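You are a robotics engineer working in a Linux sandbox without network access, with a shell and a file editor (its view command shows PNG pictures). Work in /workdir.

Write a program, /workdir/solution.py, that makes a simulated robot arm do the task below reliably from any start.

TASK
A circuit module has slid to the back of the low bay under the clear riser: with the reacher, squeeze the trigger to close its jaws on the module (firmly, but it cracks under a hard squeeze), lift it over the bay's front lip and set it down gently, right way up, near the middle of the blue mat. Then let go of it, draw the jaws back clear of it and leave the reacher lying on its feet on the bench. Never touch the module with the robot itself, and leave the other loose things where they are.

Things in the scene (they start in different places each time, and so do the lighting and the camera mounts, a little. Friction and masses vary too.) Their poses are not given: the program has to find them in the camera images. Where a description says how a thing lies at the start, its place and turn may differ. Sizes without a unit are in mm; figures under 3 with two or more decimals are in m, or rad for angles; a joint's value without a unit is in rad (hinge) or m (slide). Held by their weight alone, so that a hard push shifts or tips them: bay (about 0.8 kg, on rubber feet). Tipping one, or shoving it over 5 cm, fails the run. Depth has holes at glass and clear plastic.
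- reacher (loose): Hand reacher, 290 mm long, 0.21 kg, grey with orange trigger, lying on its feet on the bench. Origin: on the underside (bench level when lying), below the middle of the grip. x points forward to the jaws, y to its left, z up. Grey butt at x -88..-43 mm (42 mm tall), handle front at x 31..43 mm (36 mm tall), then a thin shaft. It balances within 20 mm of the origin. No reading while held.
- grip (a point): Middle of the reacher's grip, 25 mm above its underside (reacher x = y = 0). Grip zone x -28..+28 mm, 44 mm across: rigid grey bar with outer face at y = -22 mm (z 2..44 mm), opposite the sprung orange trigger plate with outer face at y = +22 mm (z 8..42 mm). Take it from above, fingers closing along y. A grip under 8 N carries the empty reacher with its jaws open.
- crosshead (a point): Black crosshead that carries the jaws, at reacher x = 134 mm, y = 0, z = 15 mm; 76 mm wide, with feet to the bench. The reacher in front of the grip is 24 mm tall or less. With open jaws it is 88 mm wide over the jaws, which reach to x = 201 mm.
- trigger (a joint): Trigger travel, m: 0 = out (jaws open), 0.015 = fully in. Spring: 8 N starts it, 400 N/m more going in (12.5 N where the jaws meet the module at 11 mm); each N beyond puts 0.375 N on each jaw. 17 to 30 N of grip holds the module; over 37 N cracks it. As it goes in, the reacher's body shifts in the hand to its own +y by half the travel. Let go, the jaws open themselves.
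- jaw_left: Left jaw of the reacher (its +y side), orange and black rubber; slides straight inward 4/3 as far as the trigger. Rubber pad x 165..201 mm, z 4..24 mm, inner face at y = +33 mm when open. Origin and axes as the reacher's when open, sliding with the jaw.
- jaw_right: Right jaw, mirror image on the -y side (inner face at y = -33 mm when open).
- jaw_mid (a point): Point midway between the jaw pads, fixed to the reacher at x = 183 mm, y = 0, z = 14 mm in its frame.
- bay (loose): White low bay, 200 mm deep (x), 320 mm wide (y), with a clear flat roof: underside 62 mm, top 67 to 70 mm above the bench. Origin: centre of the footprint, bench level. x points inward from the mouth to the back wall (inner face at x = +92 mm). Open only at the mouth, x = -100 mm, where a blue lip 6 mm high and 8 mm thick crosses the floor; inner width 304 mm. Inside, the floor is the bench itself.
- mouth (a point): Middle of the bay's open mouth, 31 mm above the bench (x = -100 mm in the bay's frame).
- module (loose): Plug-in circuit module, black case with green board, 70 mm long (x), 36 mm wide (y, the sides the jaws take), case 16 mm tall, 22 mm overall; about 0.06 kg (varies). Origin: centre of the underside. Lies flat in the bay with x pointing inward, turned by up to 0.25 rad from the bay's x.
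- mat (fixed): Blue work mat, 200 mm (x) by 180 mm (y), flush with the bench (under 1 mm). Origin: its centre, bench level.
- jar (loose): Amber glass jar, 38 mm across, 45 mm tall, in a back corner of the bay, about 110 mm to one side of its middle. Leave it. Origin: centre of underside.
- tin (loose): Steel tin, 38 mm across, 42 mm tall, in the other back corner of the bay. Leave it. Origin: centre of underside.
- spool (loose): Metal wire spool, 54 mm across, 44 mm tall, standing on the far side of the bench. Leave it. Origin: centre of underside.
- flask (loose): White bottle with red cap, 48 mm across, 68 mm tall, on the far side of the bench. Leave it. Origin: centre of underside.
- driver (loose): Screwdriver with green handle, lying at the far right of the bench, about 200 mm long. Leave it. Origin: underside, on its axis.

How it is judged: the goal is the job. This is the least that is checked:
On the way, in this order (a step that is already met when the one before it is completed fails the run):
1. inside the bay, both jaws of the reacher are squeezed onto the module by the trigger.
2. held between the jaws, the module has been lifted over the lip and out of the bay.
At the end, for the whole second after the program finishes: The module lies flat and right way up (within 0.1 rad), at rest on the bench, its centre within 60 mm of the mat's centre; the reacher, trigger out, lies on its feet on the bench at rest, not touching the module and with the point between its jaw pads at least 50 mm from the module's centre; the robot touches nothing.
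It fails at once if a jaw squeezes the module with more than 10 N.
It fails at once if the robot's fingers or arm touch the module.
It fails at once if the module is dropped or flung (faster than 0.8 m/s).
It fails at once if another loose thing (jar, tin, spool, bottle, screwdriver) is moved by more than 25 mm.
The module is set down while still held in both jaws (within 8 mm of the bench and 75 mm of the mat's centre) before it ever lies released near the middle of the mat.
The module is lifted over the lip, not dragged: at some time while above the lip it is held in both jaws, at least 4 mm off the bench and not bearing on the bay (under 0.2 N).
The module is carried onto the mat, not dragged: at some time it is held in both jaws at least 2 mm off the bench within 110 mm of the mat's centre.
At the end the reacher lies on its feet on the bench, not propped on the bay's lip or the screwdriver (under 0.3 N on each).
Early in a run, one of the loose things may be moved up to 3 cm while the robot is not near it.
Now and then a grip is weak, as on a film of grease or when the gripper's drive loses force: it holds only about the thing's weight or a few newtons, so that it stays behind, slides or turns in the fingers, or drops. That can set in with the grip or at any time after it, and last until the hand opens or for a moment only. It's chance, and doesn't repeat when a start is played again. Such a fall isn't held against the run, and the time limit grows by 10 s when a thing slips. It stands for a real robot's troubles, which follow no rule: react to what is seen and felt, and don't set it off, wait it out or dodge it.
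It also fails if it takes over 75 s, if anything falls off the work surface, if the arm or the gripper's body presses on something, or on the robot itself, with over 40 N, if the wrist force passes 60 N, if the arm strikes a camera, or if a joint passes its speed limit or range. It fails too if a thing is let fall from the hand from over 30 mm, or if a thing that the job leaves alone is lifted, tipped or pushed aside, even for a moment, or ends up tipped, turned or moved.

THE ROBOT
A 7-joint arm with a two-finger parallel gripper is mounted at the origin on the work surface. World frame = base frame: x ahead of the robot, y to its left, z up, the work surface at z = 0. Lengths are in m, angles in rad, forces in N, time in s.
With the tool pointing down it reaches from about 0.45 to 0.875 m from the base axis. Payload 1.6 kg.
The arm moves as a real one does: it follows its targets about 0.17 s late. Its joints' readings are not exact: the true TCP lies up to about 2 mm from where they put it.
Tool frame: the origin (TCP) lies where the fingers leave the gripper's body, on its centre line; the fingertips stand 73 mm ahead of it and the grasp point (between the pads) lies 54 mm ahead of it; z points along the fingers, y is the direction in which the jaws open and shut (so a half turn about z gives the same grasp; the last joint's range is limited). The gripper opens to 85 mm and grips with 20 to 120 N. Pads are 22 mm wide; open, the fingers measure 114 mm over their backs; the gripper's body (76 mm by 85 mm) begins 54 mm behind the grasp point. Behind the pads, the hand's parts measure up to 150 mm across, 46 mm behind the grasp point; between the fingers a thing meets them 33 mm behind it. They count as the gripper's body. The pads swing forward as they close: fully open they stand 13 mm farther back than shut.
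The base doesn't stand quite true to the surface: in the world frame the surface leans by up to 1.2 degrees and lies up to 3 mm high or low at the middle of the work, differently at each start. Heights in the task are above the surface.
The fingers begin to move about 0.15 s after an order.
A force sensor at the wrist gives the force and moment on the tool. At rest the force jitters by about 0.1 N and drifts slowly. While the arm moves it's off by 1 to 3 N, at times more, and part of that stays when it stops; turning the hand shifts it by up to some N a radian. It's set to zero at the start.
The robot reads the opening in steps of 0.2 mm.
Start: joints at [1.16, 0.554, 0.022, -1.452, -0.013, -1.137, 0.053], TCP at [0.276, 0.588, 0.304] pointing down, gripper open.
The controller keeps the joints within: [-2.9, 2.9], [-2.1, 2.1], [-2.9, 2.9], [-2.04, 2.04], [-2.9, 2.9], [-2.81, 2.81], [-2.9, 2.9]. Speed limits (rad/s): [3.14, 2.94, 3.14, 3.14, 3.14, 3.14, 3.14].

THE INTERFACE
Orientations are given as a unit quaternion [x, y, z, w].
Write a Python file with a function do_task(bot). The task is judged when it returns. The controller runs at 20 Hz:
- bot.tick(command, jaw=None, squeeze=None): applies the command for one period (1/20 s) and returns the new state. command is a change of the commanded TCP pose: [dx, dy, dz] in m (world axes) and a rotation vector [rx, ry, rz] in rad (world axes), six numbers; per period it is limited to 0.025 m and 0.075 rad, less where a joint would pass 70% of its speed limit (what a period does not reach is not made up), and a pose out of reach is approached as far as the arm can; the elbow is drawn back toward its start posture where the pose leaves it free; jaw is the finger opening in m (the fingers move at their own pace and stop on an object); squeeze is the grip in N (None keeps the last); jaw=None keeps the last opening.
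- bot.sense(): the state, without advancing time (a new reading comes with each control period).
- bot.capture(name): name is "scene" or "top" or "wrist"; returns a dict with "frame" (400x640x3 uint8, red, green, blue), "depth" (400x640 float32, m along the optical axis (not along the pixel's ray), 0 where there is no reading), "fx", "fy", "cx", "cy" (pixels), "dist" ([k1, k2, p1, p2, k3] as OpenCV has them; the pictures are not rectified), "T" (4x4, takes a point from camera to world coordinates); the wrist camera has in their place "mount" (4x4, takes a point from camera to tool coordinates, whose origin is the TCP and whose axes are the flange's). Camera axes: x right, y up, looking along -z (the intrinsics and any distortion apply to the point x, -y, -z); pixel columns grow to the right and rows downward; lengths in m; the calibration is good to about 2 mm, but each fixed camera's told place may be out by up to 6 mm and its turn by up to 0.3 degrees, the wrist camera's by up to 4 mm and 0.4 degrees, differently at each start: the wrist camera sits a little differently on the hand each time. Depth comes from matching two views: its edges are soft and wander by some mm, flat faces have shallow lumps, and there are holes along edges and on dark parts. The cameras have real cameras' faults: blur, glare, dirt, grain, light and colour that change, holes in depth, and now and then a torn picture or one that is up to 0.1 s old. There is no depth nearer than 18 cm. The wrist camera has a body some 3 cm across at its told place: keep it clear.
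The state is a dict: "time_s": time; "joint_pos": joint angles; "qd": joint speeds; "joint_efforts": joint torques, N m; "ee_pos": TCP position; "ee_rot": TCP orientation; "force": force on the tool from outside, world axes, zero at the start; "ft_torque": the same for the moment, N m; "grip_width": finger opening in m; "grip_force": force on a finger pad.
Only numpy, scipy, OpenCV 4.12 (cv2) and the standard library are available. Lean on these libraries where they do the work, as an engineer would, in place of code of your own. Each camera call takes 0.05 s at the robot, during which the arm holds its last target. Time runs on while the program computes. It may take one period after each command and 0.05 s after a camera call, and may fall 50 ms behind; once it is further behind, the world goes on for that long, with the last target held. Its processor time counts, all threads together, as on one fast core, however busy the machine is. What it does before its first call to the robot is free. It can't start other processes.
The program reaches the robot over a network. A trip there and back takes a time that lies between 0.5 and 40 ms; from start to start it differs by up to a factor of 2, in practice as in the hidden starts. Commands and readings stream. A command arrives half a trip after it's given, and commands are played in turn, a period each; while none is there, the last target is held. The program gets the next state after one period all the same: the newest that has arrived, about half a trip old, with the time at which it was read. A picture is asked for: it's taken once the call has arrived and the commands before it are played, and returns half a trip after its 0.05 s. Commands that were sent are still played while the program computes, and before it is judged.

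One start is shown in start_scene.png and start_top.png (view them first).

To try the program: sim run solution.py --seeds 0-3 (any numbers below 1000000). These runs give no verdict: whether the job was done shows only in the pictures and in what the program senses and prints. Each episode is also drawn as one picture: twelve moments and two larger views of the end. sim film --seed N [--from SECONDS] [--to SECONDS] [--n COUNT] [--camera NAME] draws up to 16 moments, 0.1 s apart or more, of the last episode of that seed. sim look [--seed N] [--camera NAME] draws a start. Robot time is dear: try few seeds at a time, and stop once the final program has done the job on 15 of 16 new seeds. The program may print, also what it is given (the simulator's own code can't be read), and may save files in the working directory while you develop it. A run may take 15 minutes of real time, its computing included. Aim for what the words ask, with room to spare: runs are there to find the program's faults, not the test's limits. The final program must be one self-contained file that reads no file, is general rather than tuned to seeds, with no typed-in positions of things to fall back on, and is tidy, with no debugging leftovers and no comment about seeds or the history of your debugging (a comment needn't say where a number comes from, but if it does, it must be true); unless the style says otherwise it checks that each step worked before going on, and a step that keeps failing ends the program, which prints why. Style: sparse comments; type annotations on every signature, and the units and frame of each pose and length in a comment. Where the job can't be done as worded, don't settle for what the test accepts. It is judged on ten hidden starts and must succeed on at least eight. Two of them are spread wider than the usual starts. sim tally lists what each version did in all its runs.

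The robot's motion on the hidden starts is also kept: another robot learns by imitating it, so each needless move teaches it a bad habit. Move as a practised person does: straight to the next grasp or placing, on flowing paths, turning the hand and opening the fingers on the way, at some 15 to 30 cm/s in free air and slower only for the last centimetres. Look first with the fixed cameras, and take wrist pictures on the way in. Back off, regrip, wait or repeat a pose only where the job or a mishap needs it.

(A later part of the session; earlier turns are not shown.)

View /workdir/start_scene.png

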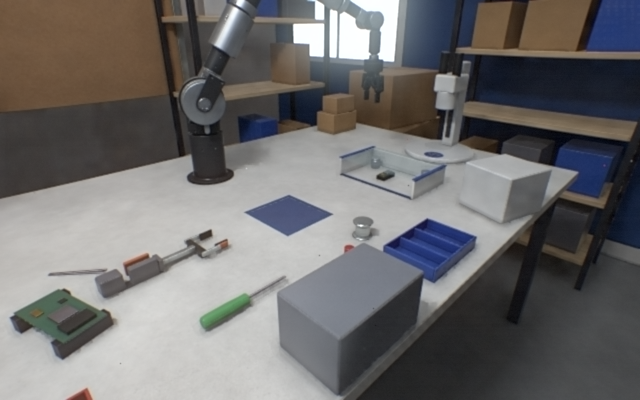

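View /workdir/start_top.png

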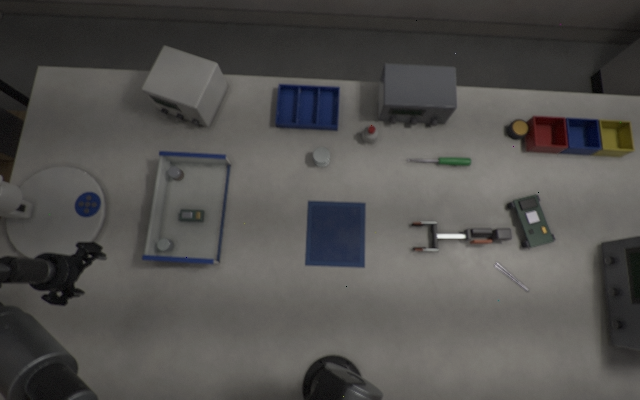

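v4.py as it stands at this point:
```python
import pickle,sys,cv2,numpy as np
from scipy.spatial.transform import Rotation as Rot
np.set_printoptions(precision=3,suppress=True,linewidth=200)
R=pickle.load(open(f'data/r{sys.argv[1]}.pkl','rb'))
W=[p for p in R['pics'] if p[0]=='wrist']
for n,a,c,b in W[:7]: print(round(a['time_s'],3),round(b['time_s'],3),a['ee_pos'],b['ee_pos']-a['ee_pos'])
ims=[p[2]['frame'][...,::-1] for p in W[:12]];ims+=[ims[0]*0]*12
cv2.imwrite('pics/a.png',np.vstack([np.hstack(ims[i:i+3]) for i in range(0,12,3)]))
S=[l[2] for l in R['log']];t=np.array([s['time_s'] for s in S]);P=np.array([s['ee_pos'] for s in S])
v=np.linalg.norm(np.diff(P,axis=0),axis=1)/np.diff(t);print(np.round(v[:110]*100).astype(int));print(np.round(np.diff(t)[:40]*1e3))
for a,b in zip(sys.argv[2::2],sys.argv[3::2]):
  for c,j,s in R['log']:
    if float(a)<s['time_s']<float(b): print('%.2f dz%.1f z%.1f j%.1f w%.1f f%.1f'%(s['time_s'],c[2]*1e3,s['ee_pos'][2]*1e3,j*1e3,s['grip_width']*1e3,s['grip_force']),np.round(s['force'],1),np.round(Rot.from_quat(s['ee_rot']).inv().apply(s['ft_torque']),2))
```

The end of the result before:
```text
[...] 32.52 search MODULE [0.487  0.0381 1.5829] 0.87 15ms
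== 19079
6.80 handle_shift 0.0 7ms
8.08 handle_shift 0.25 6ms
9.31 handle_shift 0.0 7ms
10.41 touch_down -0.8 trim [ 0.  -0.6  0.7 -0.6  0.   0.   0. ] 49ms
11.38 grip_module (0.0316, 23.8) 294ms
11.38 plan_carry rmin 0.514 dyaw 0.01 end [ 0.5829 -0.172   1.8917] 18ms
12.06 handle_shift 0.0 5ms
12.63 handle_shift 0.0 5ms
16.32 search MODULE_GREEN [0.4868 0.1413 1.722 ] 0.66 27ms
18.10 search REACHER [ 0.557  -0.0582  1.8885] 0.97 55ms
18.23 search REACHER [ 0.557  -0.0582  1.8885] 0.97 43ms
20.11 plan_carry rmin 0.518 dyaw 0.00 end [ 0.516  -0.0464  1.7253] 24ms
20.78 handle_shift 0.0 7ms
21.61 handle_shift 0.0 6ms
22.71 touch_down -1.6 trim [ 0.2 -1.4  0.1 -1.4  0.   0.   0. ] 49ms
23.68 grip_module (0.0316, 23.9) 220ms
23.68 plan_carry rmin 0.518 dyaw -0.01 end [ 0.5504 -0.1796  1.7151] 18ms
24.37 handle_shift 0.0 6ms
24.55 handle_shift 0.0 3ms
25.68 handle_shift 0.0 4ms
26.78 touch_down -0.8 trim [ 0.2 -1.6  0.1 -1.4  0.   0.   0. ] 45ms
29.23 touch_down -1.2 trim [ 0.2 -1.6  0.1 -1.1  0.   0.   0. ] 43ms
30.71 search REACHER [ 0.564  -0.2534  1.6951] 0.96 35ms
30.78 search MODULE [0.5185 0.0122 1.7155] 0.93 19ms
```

```bash
cd /workdir; sed -i 's/for p in W\[:12\]/for p in W[-12:]/' v4.py; python3 v4.py 88467 21.2 21.9 23.4 24.3 26.8 27.9 | tail -n +12; python3 - <<'E'
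import pickle,cv2,numpy as np
R=pickle.load(open('/workdir/data/r88467.pkl','rb'))
W=[p for p in R['pics'] if p[0]=='wrist' and p[1]['time_s']>13.3][:12];print([round(p[3]['time_s'],1) for p in W])
ims=[p[2]['frame'][...,::-1] for p in W]
cv2.imwrite('/workdir/pics/a.png',np.vstack([np.hstack(ims[i:i+3]) for i in range(0,12,3)]))
E
```

View /workdir/pics/a.png

```text
21.21 dz-1.1 z86.1 j66.4 w69.9 f0.0 [-0.  -0.7  0.2] [ 0.02 -0.06 -0.02]
21.26 dz-0.6 z83.1 j63.5 w69.6 f0.0 [ 0.2 -0.1  0.4] [ 0.01 -0.05 -0.01]
21.31 dz-0.2 z80.8 j60.0 w68.6 f0.0 [ 0.2 -0.2  0.1] [-0.   -0.04 -0.02]
21.36 dz0.3 z79.2 j56.1 w67.2 f0.0 [0.3 0.1 0.1] [ 0.02 -0.05 -0.01]
21.41 dz0.7 z78.2 j52.3 w65.0 f0.0 [ 0.  -0.3  0.2] [ 0.02 -0.04 -0.01]
21.46 dz0.7 z77.7 j48.8 w62.2 f0.0 [-0.1 -0.3 -0.2] [ 0.01 -0.03 -0.01]
21.51 dz0.5 z77.6 j46.0 w58.7 f0.0 [-0.3 -0.5  0. ] [ 0.01 -0.05 -0.01]
21.56 dz0.4 z77.6 j44.0 w54.8 f0.0 [-0.2 -0.2  0.2] [ 0.   -0.05  0.  ]
21.61 dz0.2 z77.6 j42.9 w51.0 f0.0 [-0.3 -0.5  0.1] [ 0.   -0.03 -0.02]
21.66 dz0.1 z77.8 j42.5 w47.5 f0.0 [-0.  -0.7  0. ] [-0.01 -0.05 -0.01]
21.71 dz0.0 z78.1 j42.4 w44.9 f0.0 [-0.9 -0.3 -0.1] [ 0.06 -0.03 -0.01]
21.76 dz0.0 z78.4 j42.4 w43.4 f8.4 [ 1.2 -0.3  0.9] [-0.11  0.03 -0.  ]
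21.81 dz0.0 z78.7 j42.4 w42.7 f8.6 [ 0.2  0.5 -1.9] [-0.01  0.13  0.  ]
21.86 dz0.0 z78.8 j42.4 w42.5 f8.5 [-0.1  0.1 -2. ] [ 0.    0.1  -0.02]
23.45 dz-2.6 z100.1 j42.4 w42.5 f8.5 [-0.4 -0.2 -2.1] [ 0.07  0.05 -0.01]
23.50 dz-2.4 z99.2 j42.4 w42.5 f8.5 [-0.5 -0.1 -1.6] [ 0.04  0.   -0.02]
23.55 dz-1.9 z97.4 j42.4 w42.5 f8.5 [-1.3 -0.6 -2.1] [ 0.03 -0.03 -0.01]
23.60 dz-1.2 z95.0 j42.4 w42.5 f8.5 [-1.6 -0.9 -2. ] [ 0.05 -0.01 -0.01]
23.65 dz-0.7 z92.3 j42.4 w42.5 f8.5 [-1.2 -0.7 -2.7] [ 0.03 -0.02 -0.01]
23.78 dz-0.1 z87.2 j42.4 w42.5 f8.5 [-0.8 -0.7 -2.8] [ 0.03 -0.02 -0.01]
23.83 dz-0.3 z86.4 j42.4 w42.5 f8.5 [-0.3 -0.7 -2.6] [ 0.04 -0.02 -0.02]
23.88 dz-0.4 z86.2 j42.4 w42.5 f8.2 [-1.  -0.8  0.6] [ 0.1   0.07 -0.04]
23.93 dz1.2 z86.1 j42.3 w42.5 f8.1 [-1.3 -0.8  1.1] [ 0.16  0.09 -0.02]
23.98 dz0.6 z86.1 j41.9 w42.5 f8.2 [-1.3 -1.1  1.1] [ 0.13  0.05 -0.04]
24.03 dz0.1 z86.0 j41.1 w42.5 f8.2 [-1.3 -1.1  1.2] [ 0.14  0.03 -0.04]
24.08 dz0.1 z86.0 j39.8 w42.5 f8.3 [-1.1 -1.3  1.4] [ 0.11  0.04 -0.02]
24.13 dz0.1 z86.1 j38.5 w42.3 f8.9 [-0.2 -1.6  1.6] [-0.1   0.    0.02]
24.18 dz0.1 z86.1 j37.3 w41.6 f9.3 [ 0.1 -1.5  1.6] [-0.1   0.04  0.01]
24.23 dz0.1 z86.3 j36.0 w40.5 f9.8 [-0.6 -0.6  0.6] [-0.04  0.04  0.02]
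24.28 dz0.1 z86.5 j34.7 w39.2 f10.1 [-0.6 -0.3 -1.6] [ 0.03  0.03 -0.02]
26.83 dz-2.6 z103.8 j27.0 w31.6 f23.6 [-0.7 -1.1 -2.4] [ 0.01 -0.15 -0.  ]
26.88 dz-2.6 z102.7 j27.0 w31.6 f23.6 [-1.  -0.4 -2. ] [ 0.05 -0.11 -0.  ]
26.93 dz-2.4 z101.0 j27.0 w31.6 f23.6 [-0.7 -0.6 -2. ] [ 0.03 -0.1  -0.01]
26.98 dz-1.8 z99.0 j27.0 w31.6 f23.6 [-0.5 -1.  -2.6] [ 0.01 -0.12 -0.02]
27.03 dz-1.1 z96.8 j27.0 w31.6 f23.6 [-0.2 -0.7 -3. ] [ 0.02 -0.12 -0.  ]
27.08 dz-0.6 z94.4 j27.0 w31.6 f23.6 [ 0.1 -1.1 -2.6] [ 0.   -0.13 -0.  ]
27.21 dz-0.1 z90.0 j27.0 w31.6 f23.8 [-0.6 -0.4 -1.3] [ 0.01  0.13 -0.01]
27.26 dz1.0 z89.2 j27.1 w31.6 f23.8 [-0.8 -1.3 -1.5] [ 0.04  0.06 -0.  ]
27.31 dz0.0 z89.0 j27.7 w31.6 f23.8 [-0.6 -0.8 -1.5] [ 0.04  0.09 -0.01]
27.36 dz0.0 z88.8 j29.0 w31.6 f23.8 [-0.7 -0.6 -1.4] [0.04 0.09 0.  ]
27.41 dz0.0 z88.8 j30.9 w31.6 f23.8 [-0.5 -1.2 -1.2] [ 0.06  0.08 -0.  ]
27.46 dz-0.1 z88.7 j32.8 w31.6 f23.8 [-0.6 -1.2 -1.3] [ 0.05  0.09 -0.03]
27.51 dz-0.2 z88.8 j34.7 w31.6 f23.8 [-0.8 -0.9 -1.3] [ 0.06  0.06 -0.02]
27.56 dz-0.2 z88.9 j36.6 w31.6 f23.8 [-0.6 -0.6 -1.3] [ 0.02  0.11 -0.  ]
27.61 dz-0.2 z88.9 j38.6 w32.4 f12.0 [-0.5 -0.7 -1.9] [ 0.03 -0.05 -0.03]
27.66 dz-0.2 z88.9 j40.4 w34.0 f11.5 [-1.1 -0.5 -1.4] [ 0.05  0.02 -0.01]
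27.71 dz-0.2 z88.8 j41.7 w35.9 f10.7 [-1.1 -0.4 -1.8] [ 0.02  0.02 -0.01]
27.76 dz-0.1 z88.7 j42.3 w37.7 f10.0 [-0.9 -0.5 -1.7] [ 0.03  0.01 -0.01]
27.81 dz-0.0 z88.6 j42.4 w39.7 f9.2 [-1.  -0.6 -2.3] [ 0.03 -0.01 -0.01]
27.86 dz0.0 z88.6 j42.4 w41.2 f8.6 [-0.6 -0.9 -2.3] [ 0.05 -0.03 -0.03]
[13.5, 17.9, 19.9, 20.1, 22.0, 22.7, 22.9, 23.7, 24.9, 25.6, 26.0, 27.2]
```

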